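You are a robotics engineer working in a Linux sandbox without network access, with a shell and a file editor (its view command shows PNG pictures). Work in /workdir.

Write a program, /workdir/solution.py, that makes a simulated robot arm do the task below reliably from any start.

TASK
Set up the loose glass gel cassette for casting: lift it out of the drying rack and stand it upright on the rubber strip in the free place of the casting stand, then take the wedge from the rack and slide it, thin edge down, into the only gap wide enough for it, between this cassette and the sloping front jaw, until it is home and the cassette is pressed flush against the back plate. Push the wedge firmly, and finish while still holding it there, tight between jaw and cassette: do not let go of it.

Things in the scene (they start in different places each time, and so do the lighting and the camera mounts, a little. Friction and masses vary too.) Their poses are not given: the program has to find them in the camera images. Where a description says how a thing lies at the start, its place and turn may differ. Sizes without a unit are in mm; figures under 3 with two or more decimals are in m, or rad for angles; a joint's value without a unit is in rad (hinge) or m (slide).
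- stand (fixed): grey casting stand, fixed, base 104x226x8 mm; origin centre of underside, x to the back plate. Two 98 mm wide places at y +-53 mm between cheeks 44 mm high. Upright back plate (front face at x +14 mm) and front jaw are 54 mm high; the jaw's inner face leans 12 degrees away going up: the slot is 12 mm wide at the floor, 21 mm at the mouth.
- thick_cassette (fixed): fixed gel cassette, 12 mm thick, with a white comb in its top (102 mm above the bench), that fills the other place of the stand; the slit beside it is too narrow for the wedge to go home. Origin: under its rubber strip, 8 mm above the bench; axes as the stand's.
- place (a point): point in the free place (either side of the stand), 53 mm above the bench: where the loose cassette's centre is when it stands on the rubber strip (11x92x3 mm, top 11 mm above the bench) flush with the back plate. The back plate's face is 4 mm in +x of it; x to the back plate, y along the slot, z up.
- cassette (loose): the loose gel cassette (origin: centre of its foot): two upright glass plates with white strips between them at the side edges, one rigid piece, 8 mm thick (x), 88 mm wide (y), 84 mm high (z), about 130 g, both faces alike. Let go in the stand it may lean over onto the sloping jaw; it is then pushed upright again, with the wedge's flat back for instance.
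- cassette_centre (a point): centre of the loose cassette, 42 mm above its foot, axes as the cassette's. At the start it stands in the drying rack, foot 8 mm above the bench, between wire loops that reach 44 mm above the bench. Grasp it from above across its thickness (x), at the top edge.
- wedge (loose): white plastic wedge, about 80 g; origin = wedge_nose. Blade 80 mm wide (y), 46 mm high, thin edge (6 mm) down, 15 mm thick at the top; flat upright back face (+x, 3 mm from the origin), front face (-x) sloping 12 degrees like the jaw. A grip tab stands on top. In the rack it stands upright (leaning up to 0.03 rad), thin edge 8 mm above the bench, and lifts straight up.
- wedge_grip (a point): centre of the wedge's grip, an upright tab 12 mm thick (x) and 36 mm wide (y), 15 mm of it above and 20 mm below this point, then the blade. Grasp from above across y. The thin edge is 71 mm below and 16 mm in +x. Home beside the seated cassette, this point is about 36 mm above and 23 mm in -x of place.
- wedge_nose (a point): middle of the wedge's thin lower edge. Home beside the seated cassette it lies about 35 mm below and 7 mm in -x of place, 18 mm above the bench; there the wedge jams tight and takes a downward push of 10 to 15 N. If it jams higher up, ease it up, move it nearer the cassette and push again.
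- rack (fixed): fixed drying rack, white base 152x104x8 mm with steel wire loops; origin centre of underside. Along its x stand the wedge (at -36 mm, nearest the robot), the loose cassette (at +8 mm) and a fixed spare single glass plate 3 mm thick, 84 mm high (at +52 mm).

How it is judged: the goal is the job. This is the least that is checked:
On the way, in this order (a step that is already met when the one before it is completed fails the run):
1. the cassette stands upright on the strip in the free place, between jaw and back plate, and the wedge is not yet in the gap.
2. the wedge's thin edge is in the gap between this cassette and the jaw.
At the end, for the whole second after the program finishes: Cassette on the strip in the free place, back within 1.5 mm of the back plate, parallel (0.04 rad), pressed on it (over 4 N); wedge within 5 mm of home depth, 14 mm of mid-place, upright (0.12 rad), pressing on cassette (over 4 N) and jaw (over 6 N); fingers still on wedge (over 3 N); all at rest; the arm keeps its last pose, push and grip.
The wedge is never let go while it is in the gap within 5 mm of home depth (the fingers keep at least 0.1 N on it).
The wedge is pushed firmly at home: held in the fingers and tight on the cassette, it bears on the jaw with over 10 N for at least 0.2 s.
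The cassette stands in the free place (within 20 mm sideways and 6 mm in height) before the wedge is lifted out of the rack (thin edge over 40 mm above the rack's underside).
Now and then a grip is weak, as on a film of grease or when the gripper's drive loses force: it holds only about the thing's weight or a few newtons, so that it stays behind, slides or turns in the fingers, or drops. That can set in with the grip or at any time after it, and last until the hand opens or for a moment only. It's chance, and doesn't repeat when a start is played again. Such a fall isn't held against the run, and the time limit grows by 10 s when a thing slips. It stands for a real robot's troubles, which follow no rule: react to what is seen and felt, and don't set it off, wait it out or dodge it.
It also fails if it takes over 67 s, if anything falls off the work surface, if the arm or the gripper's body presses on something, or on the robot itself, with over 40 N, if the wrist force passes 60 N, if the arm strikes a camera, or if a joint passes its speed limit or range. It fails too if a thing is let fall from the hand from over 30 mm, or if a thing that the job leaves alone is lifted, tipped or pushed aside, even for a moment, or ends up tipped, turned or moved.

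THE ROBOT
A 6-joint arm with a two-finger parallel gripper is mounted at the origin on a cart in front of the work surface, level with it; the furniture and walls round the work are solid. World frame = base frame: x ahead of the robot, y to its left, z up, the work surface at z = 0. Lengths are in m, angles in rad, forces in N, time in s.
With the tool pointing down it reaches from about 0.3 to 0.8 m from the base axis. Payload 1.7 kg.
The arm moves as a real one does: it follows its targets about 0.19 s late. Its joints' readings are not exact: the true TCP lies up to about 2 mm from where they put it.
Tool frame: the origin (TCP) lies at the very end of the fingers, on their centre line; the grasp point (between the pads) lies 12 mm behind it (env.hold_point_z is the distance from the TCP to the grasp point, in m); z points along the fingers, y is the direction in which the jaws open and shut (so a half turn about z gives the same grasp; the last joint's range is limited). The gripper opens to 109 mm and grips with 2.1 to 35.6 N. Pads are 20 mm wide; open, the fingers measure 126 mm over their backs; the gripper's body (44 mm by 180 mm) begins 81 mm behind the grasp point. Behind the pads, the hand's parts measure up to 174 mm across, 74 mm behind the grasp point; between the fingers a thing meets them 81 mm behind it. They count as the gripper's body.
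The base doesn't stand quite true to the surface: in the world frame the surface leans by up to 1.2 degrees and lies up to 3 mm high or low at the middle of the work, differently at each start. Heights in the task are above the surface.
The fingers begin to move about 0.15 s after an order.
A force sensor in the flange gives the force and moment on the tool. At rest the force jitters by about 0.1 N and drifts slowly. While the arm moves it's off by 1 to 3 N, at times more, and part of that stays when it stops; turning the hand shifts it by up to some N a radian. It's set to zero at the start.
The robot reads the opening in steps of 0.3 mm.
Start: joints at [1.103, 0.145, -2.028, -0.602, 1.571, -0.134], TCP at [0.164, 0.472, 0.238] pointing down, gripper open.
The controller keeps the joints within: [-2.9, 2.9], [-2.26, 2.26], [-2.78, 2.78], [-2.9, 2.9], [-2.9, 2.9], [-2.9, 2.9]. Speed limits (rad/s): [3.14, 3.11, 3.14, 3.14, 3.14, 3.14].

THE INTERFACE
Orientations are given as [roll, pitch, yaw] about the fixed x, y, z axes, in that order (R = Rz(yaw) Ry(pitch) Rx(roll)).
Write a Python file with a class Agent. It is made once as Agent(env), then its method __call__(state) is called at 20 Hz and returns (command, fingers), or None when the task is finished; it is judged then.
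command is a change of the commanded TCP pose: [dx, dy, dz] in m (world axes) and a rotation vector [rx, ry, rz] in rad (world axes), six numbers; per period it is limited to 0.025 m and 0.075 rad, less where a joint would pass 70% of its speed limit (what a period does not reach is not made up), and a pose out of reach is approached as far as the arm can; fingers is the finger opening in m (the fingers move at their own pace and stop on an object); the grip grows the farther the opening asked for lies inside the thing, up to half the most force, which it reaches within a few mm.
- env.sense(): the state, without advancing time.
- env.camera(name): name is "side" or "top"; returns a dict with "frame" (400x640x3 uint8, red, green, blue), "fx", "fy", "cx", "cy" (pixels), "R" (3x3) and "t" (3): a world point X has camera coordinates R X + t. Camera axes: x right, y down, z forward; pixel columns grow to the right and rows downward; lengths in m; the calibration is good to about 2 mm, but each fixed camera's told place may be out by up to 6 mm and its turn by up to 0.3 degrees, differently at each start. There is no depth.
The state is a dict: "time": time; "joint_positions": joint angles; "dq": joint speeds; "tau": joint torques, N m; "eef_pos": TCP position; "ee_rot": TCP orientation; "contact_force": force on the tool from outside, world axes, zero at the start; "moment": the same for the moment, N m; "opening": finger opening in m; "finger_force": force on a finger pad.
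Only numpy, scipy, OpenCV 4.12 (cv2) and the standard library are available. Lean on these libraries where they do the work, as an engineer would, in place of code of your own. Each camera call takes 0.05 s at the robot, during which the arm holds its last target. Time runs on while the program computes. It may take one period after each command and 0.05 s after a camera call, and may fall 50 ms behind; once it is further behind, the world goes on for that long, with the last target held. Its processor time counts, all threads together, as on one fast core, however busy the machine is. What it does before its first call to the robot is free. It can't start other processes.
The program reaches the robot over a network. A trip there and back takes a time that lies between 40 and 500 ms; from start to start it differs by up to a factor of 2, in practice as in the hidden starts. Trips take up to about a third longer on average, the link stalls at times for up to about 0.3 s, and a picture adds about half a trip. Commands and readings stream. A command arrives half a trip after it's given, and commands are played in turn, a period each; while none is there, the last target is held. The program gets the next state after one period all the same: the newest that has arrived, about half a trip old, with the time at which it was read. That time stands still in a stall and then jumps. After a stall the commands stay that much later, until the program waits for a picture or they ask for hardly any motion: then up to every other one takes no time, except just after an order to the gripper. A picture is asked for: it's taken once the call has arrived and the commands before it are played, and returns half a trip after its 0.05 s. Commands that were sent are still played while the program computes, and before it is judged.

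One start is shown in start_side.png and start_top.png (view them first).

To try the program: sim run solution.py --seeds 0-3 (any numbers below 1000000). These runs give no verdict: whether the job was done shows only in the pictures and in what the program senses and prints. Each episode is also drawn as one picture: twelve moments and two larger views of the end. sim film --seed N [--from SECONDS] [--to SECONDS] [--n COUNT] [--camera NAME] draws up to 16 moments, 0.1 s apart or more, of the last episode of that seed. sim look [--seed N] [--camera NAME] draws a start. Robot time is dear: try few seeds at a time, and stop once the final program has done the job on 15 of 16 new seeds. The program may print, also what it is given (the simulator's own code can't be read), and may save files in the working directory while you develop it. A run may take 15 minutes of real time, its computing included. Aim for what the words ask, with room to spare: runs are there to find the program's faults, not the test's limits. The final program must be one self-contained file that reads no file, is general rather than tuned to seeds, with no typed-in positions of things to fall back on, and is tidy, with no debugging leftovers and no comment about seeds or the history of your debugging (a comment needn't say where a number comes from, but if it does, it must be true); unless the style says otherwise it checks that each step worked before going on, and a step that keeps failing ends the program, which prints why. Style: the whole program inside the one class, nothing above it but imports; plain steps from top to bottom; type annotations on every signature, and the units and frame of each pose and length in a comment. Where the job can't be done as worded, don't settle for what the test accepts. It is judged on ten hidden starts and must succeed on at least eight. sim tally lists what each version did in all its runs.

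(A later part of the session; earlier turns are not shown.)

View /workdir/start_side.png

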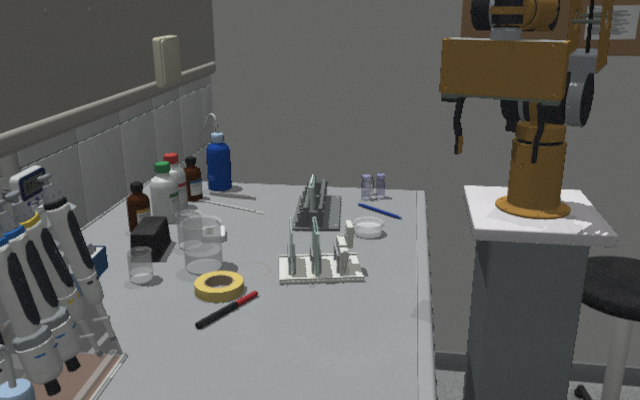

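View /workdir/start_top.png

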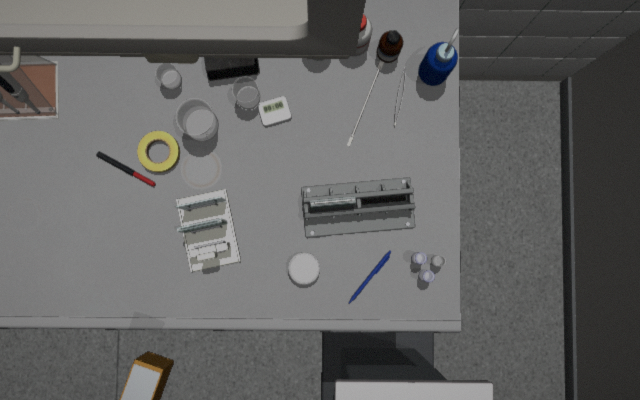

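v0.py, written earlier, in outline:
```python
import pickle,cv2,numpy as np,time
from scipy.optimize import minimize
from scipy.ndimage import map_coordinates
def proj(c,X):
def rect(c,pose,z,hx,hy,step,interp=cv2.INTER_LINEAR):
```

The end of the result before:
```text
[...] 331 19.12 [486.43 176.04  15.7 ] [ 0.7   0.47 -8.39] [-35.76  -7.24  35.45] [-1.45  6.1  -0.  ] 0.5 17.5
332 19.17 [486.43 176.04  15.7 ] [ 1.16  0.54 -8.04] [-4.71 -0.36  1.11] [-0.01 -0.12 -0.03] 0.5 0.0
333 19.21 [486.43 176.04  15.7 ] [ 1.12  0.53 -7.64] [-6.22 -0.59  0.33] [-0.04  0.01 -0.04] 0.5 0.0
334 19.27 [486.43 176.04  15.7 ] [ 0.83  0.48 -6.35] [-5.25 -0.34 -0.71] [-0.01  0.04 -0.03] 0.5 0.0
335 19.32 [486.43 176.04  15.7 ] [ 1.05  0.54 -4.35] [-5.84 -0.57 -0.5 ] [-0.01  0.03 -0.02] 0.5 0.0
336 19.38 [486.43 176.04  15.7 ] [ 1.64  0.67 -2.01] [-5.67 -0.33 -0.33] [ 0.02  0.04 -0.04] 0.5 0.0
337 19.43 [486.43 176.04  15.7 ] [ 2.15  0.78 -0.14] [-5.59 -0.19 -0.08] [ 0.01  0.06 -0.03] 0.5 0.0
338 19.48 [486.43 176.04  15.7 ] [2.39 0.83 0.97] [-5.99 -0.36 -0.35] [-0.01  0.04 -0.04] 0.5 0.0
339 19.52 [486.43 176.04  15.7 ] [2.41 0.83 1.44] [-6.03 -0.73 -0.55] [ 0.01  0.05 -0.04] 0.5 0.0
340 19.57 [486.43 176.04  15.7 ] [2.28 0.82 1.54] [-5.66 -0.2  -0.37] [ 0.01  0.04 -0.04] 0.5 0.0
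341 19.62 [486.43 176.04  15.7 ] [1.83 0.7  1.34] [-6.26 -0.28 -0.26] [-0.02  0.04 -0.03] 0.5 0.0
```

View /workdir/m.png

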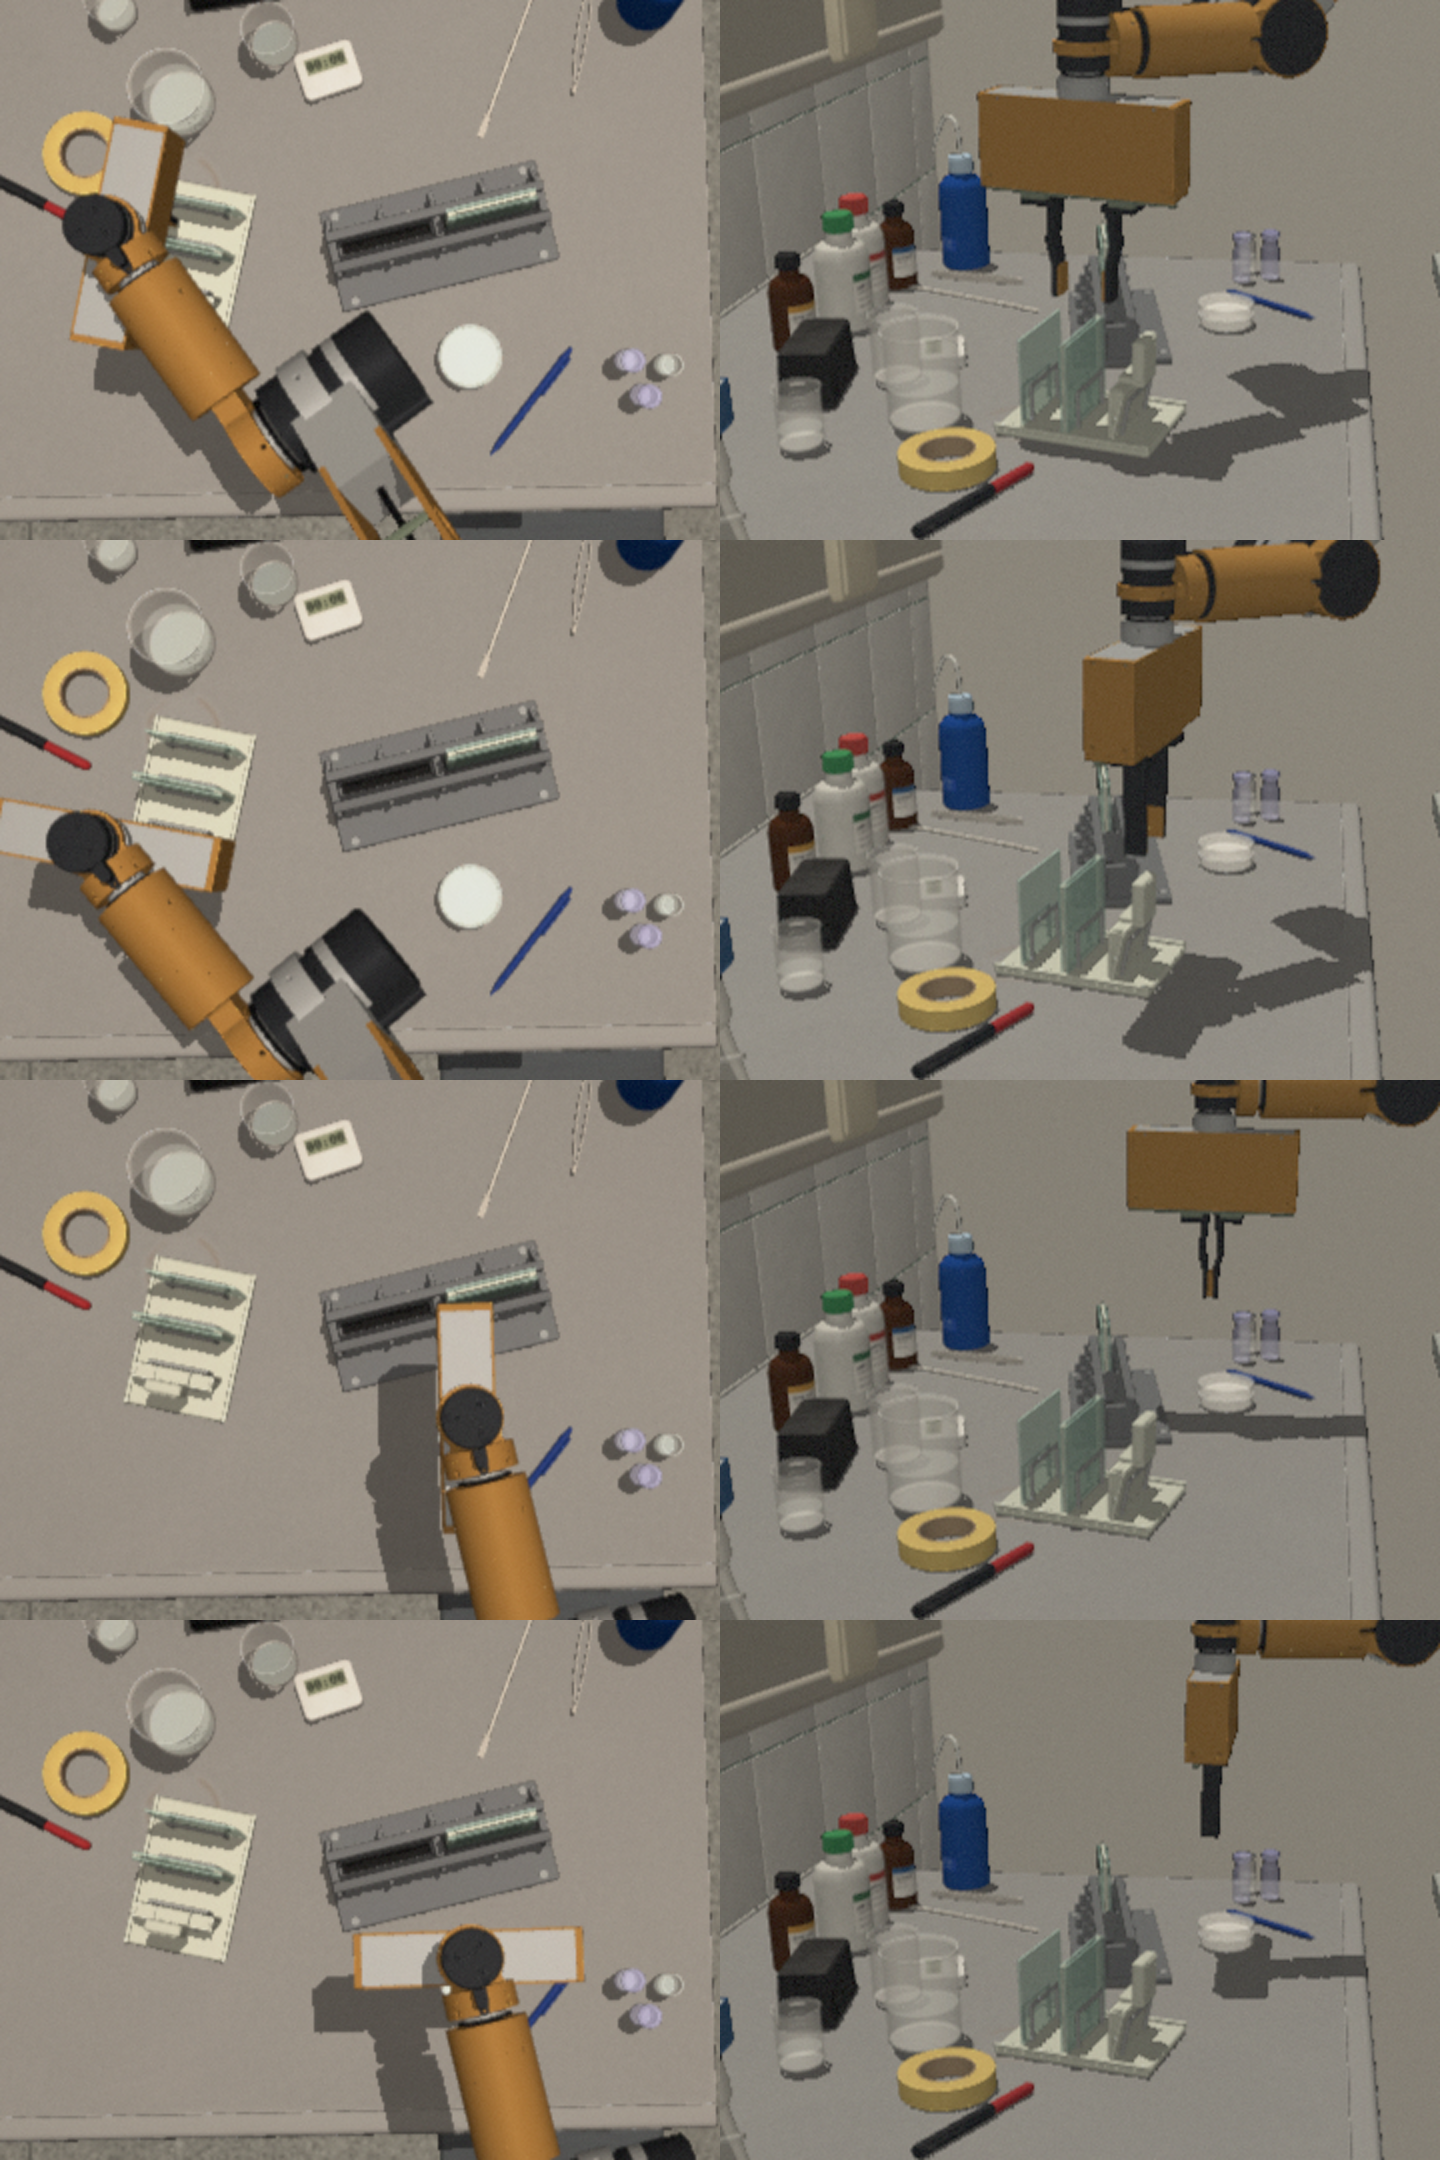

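```bash
cd /workdir; python3 -c "
import pickle,numpy as np,cv2
from v0 import *
L,I,rs=pickle.load(open('log/e0.439.pkl','rb'))
z=lambda a,y,x,h,w,k:cv2.resize(a['frame'][y:y+h,x:x+w,::-1],None,fx=k,fy=k,interpolation=cv2.INTER_CUBIC)
cv2.imwrite('m.png',np.vstack([np.hstack([z(D[i]['side'],165,250,140,130,7) for i in p]) for p in((3,4),(2,7))]))
cv2.imwrite('m2.png',np.vstack([np.hstack([z(I[3][1],60,280,125,130,7),z(I[1][1],90,215,125,130,7)]),np.hstack([z(I[4][0],180,270,125,130,7),z(I[1][0],110,110,125,130,7)])]))
for a,b,s in I: print(s['eef_pos'],s['ee_rot'],s['time'])
"
```

View /workdir/m.png

View /workdir/m2.png

```text
[0.16358081 0.47199995 0.23765948] [-3.14131532e+00  1.97605795e-03  1.23700777e+00] 0.9667
[0.51556106 0.43814409 0.12590689] [ 3.14111242e+00 -2.03839193e-03  1.36074157e+00] 4.125
[0.4587747  0.45026621 0.12578158] [ 3.14122244e+00 -1.76713851e-03 -2.03530564e-01] 6.7417
[0.42799009 0.1639703  0.130944  ] [ 3.14104145e+00 -1.92264852e-03  1.57430198e+00] 9.35
[0.42824196 0.16344387 0.13116674] [ 3.14158042e+00 -2.79046425e-03  8.74521393e-03] 11.975
```

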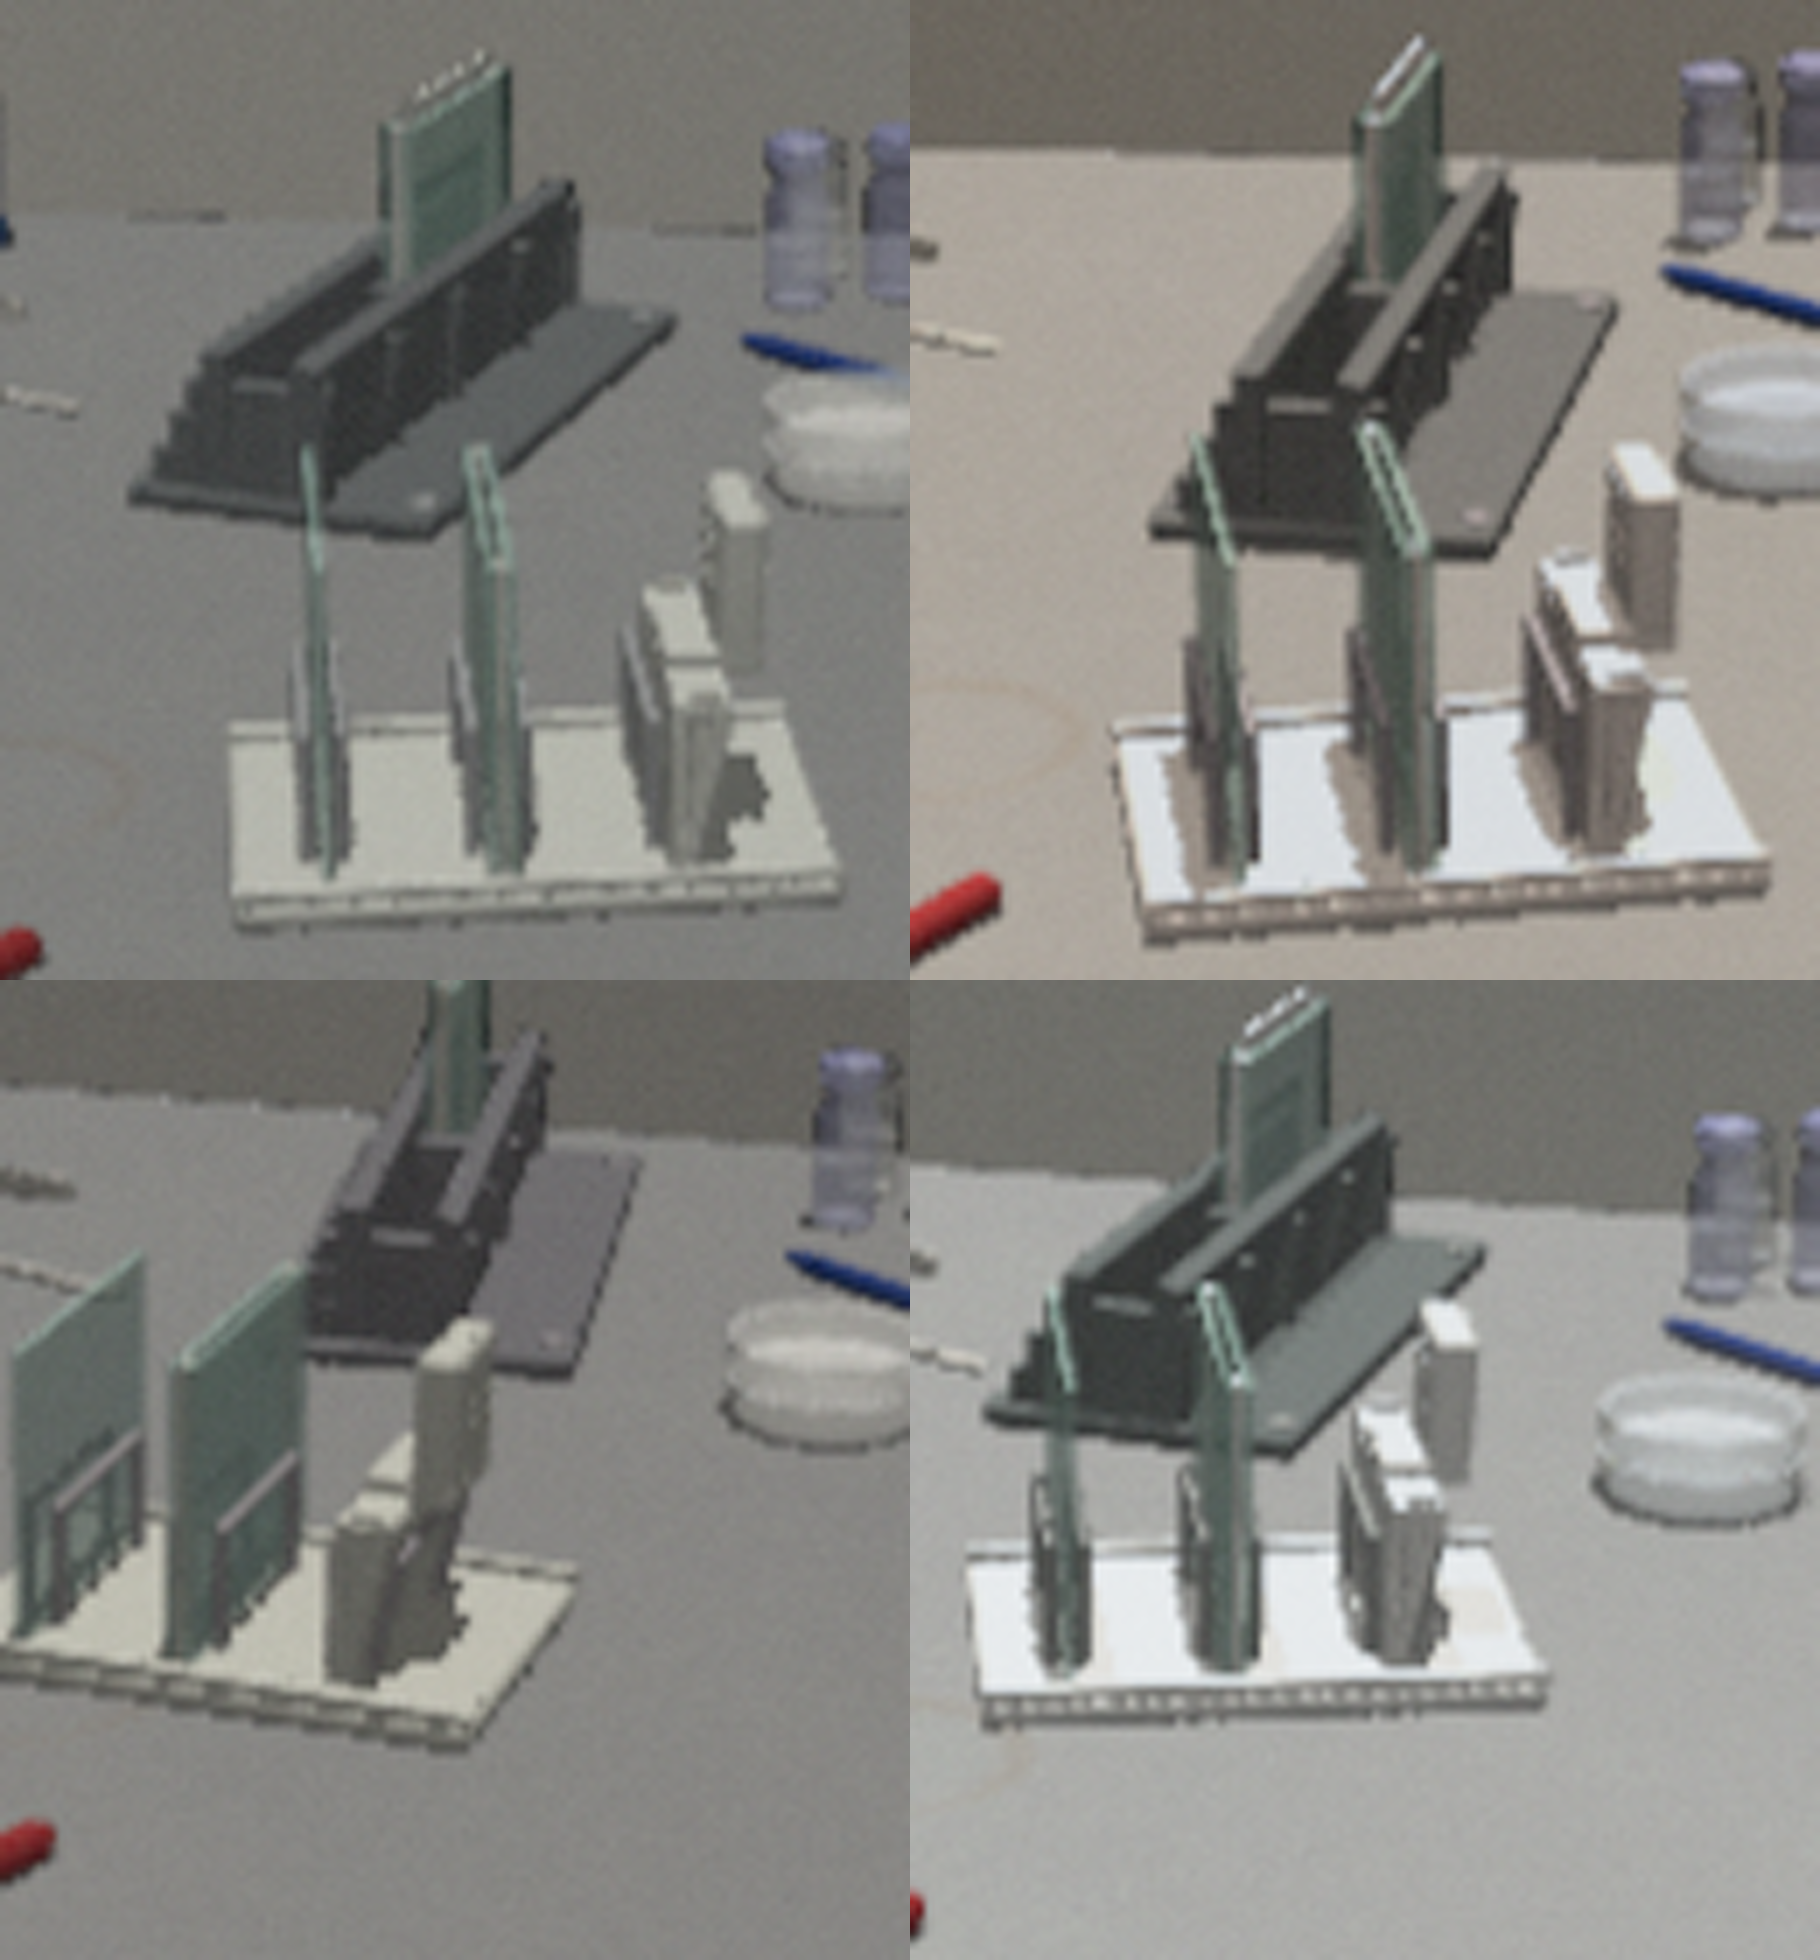

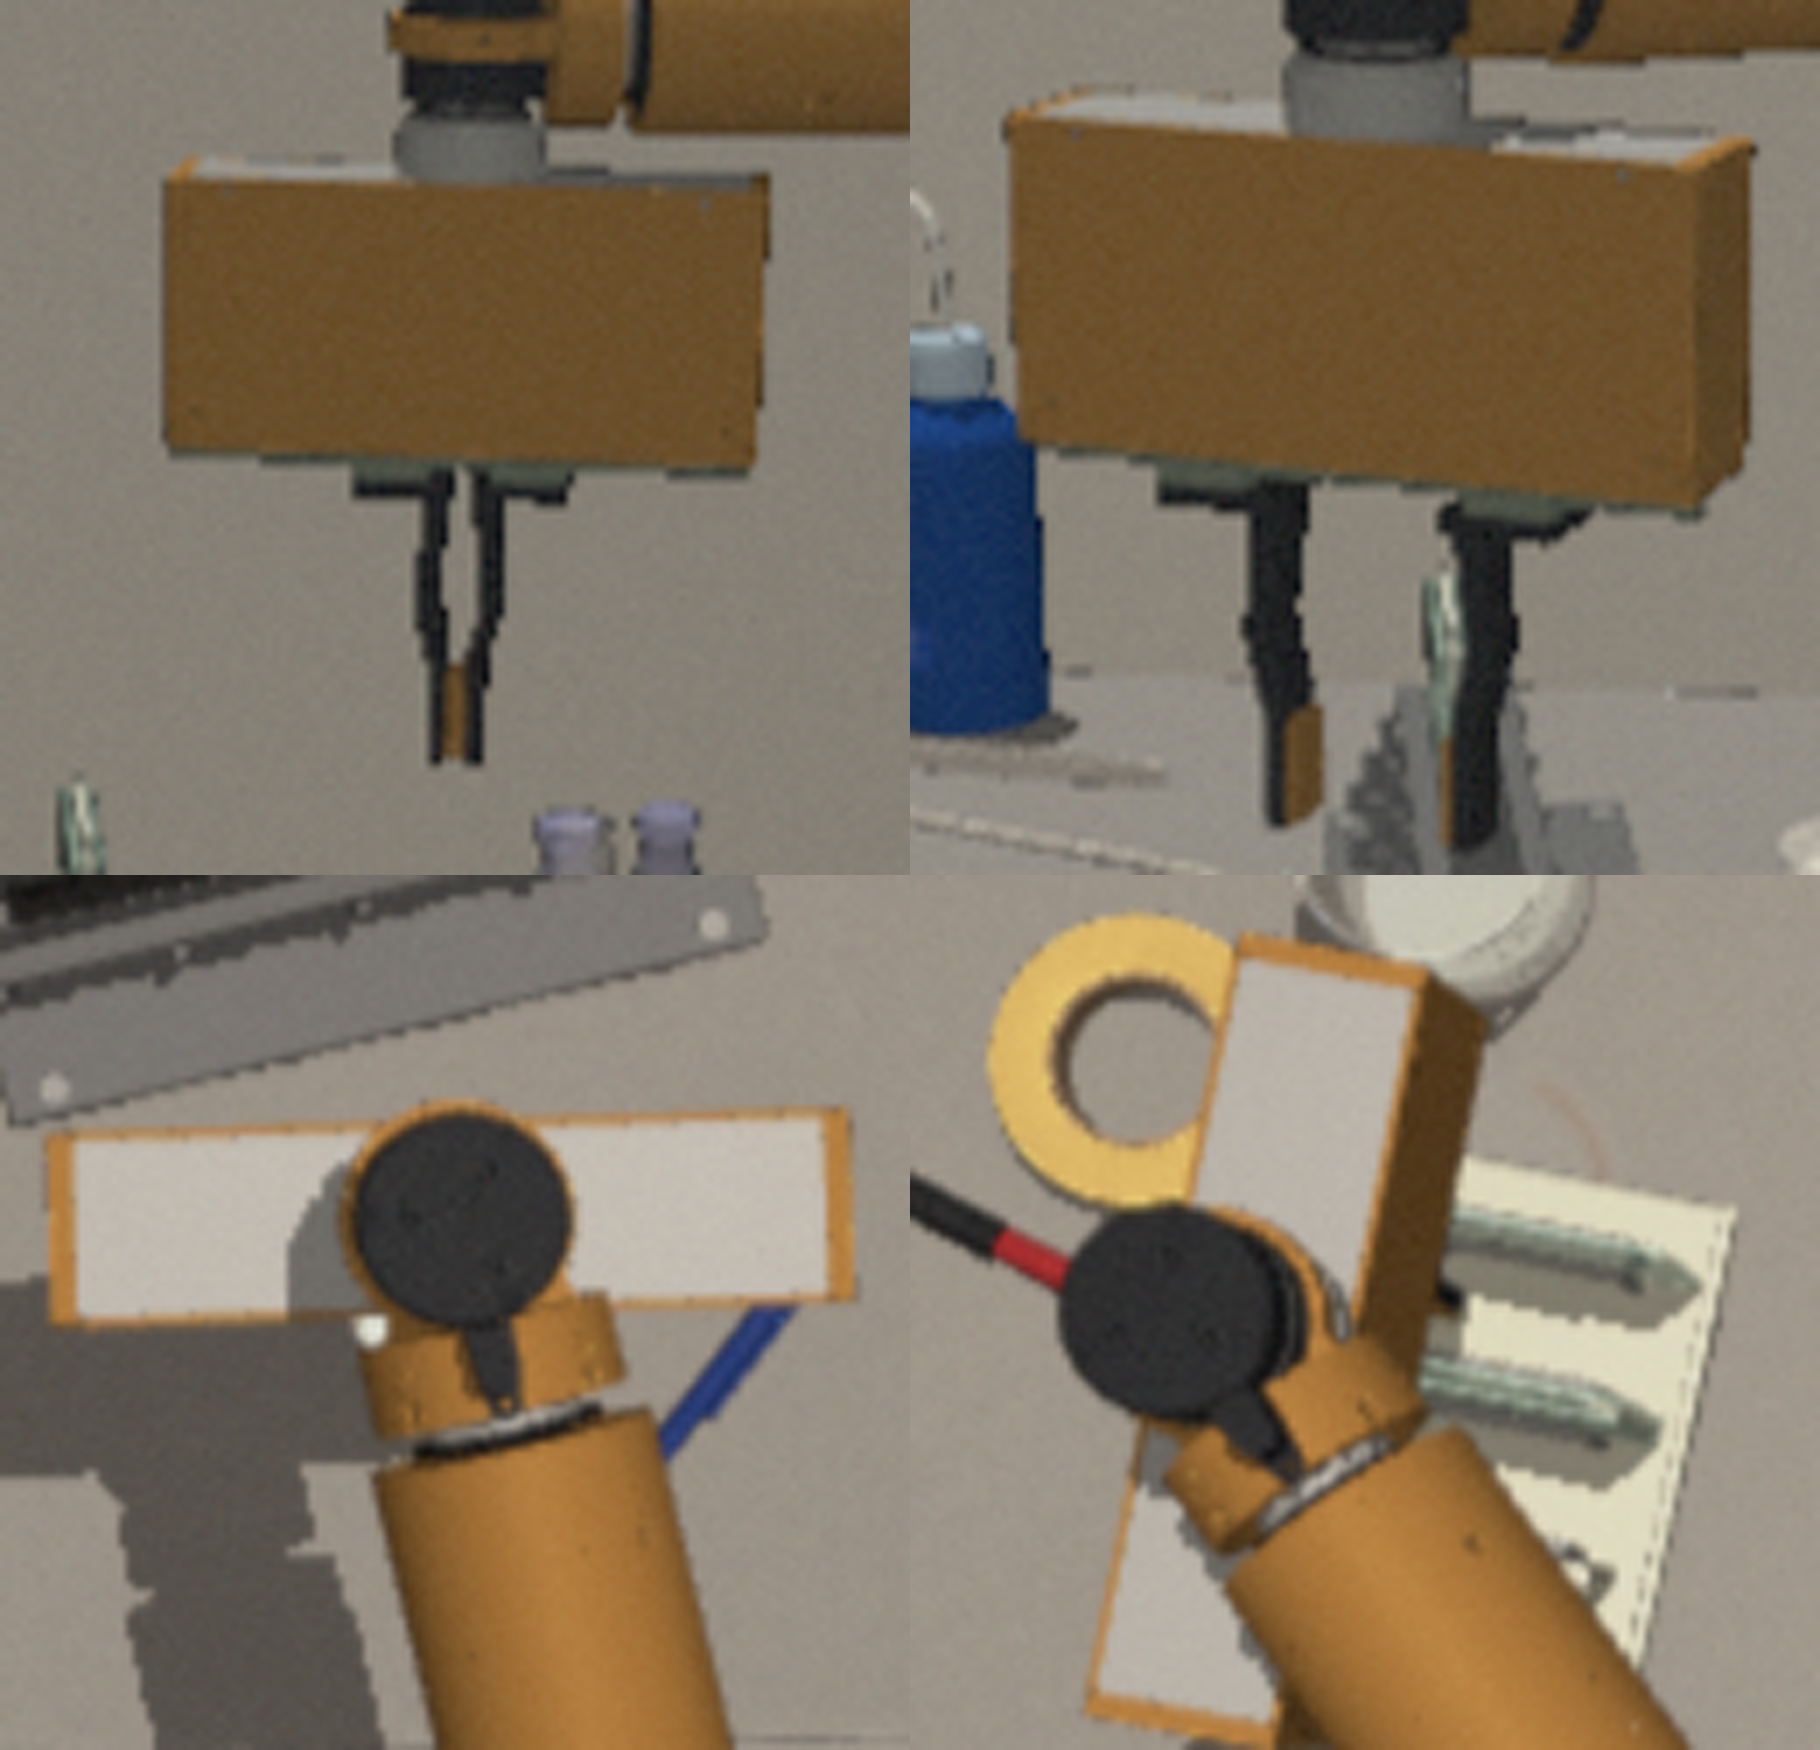

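```bash
cd /workdir; cat > v1.py <<'E'
import pickle,cv2,numpy as np,time,itertools
from scipy.optimize import least_squares
from scipy.ndimage import map_coordinates
from scipy.spatial.transform import Rotation as Ro
np.set_printoptions(precision=2,suppress=True,linewidth=200)
def pose(t=(0,0,0),r=(0,0,0)):
    T=np.eye(4);T[:3,:3]=cv2.Rodrigues(np.array(r,float))[0];T[:3,3]=t;return T
def proj(c,T,X):
    Y=X@T[:3,:3].T+T[:3,3]; return Y[...,:2]/Y[...,2:]*[c['fx'],c['fy']]+[c['cx'],c['cy']]
def ext(c):
    T=np.eye(4);T[:3,:3]=c['R'];T[:3,3]=c['t'];return T
def box(x,y,z): return np.array(list(itertools.product(x,y,z)))/1e3
def hand(s):
    T=np.eye(4);T[:3,:3]=Ro.from_euler('xyz',s['ee_rot']).as_matrix();T[:3,3]=s['eef_pos'];return T
if __name__=='__main__':
    L,I,rs=pickle.load(open('log/e0.439.pkl','rb'))
    # fit hand dimensions + camera errors
    def feats(g,name,T):
        zt,zb,px,py,bx,by=g
        sx=1 if np.linalg.inv(T)[0,3]>0 else -1
        E=[]
        if name=='top':
            for s in(-1,1):
                E.append(([-px+3,s*py,zt],[px-3,s*py,zt],[0,s*200,zt]))
                for u in (-1,1): E.append(([s*px,u*35,zt],[s*px,u*80,zt],[s*50,u*50,zt]))
        else:
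            E.append(([sx*bx,-85,zt],[sx*bx,85,zt],[sx*bx,0,-130]));E.append(([sx*bx,-85,zb],[sx*bx,85,zb],[sx*bx,0,-130]))
            for s in(-1,1):
                u=-sx if np.linalg.inv(T)[1,3]*s>.09 else sx
                E.append(([u*bx,s*by,-100],[u*bx,s*by,-165],[0,0,-130]))
        return np.array(E)/1e3
    views=[(n,b[k],hand(b[2])) for i,b in enumerate(I) for k,n in enumerate(('top','side')) if (n=='top' and i>0) or (n=='side' and i in(0,1,3))]
    def TT(p,n,c,H): 
        d=p[:6] if n=='top' else p[6:12]
        return pose(d[:3],d[3:])@ext(c)@H
    p=np.r_[np.zeros(12),-172,-93,20,84,22,90]
    for it in range(5):
        M=[]
        for n,c,H in views:
            T=TT(p,n,c,H);E=feats(p[12:],n,T);uv=proj(c,T,E)
            f=c['frame'].astype(np.float32);im=f[...,0]-f[...,2]
            for k,(a,b,i) in enumerate(uv):
                nn=np.array([a[1]-b[1],b[0]-a[0]]);nn/=np.linalg.norm(nn);nn*=np.sign(nn@(i-a))
                r=6 if it<1 else 2;o=np.arange(-r,r+.01,.1);P=a+np.linspace(0,1,30)[:,None,None]*(b-a)+o[:,None]*nn
                pr=lambda P:map_coordinates(im,[P[...,1],P[...,0]],order=1).mean(0)
                g=pr(P+.7*nn)-pr(P-.7*nn);j=g.argmax()
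                if g[j]>10:M.append((n,c,H,k,nn,(a+b)/2+o[j]*nn,g[j]))
        def res(p):
            r=[]
            for n,c,H,k,nn,m,_ in M:
                T=TT(p,n,c,H);r.append((proj(c,T,feats(p[12:],n,T)[k][:2].mean(0))-m)@nn/.25)
            return np.r_[r,p[:12]/np.tile([.003]*3+[.0025]*3,2),(p[16]-22)/.5,(p[13]+93)/1]
        s=least_squares(res,p,loss='soft_l1',x_scale=np.r_[[.003]*12,[1]*6]);p=s.x
        print(p[:12]*1e3,p[12:])
    for m,r in zip(M,s.fun):print(m[0],m[3],round(r*.25,2),round(m[-1]))
E
python3 v1.py
```

```text
[-3.34  3.05 -3.71 -1.03 -2.46  1.72 -1.66 -4.38  1.97  2.59  2.55  1.3 ] [-175.07  -93.48   19.39   84.46   21.98   89.7 ]
[-3.08  3.15 -2.58 -0.93 -2.63  1.58 -2.25 -6.06  1.57  0.92  3.18  1.02] [-175.97  -93.47   19.42   84.45   21.96   89.68]
[-3.31  3.24 -2.64 -0.92 -2.43  1.72 -2.13 -5.92  1.63  1.03  3.09  0.95] [-175.9   -93.47   19.41   84.45   21.96   89.67]
[-3.04  3.18 -2.46 -0.94 -2.7   1.66 -2.03 -5.9   1.6   1.08  3.04  0.78] [-175.92  -93.46   19.43   84.46   21.96   89.65]
[-3.31  3.17 -2.42 -0.91 -2.46  1.46 -2.01 -6.23  1.83  0.74  3.    0.99] [-175.96  -93.45   19.43   84.43   21.94   89.7 ]
side 0 -0.06 35
side 1 -0.06 36
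side 2 0.02 34
side 3 0.15 31
top 0 -0.12 62
top 1 0.0 13
top 2 0.19 60
top 3 -0.03 66
top 4 -0.0 53
top 5 -0.59 62
side 0 0.09 37
side 1 -0.01 38
side 2 -0.12 32
side 3 0.0 37
top 0 0.17 69
top 1 0.01 45
top 2 0.4 26
top 3 -0.13 70
top 4 -0.01 46
top 5 -0.49 48
top 1 2.0 12
top 2 -0.01 52
top 3 0.11 64
top 4 0.0 20
top 5 -0.19 52
side 0 -0.05 35
side 1 0.03 37
side 2 0.09 38
side 3 -0.21 34
top 0 0.38 69
top 1 -0.43 44
top 2 0.06 44
top 3 -0.33 71
top 4 0.43 43
top 5 -0.06 44
```

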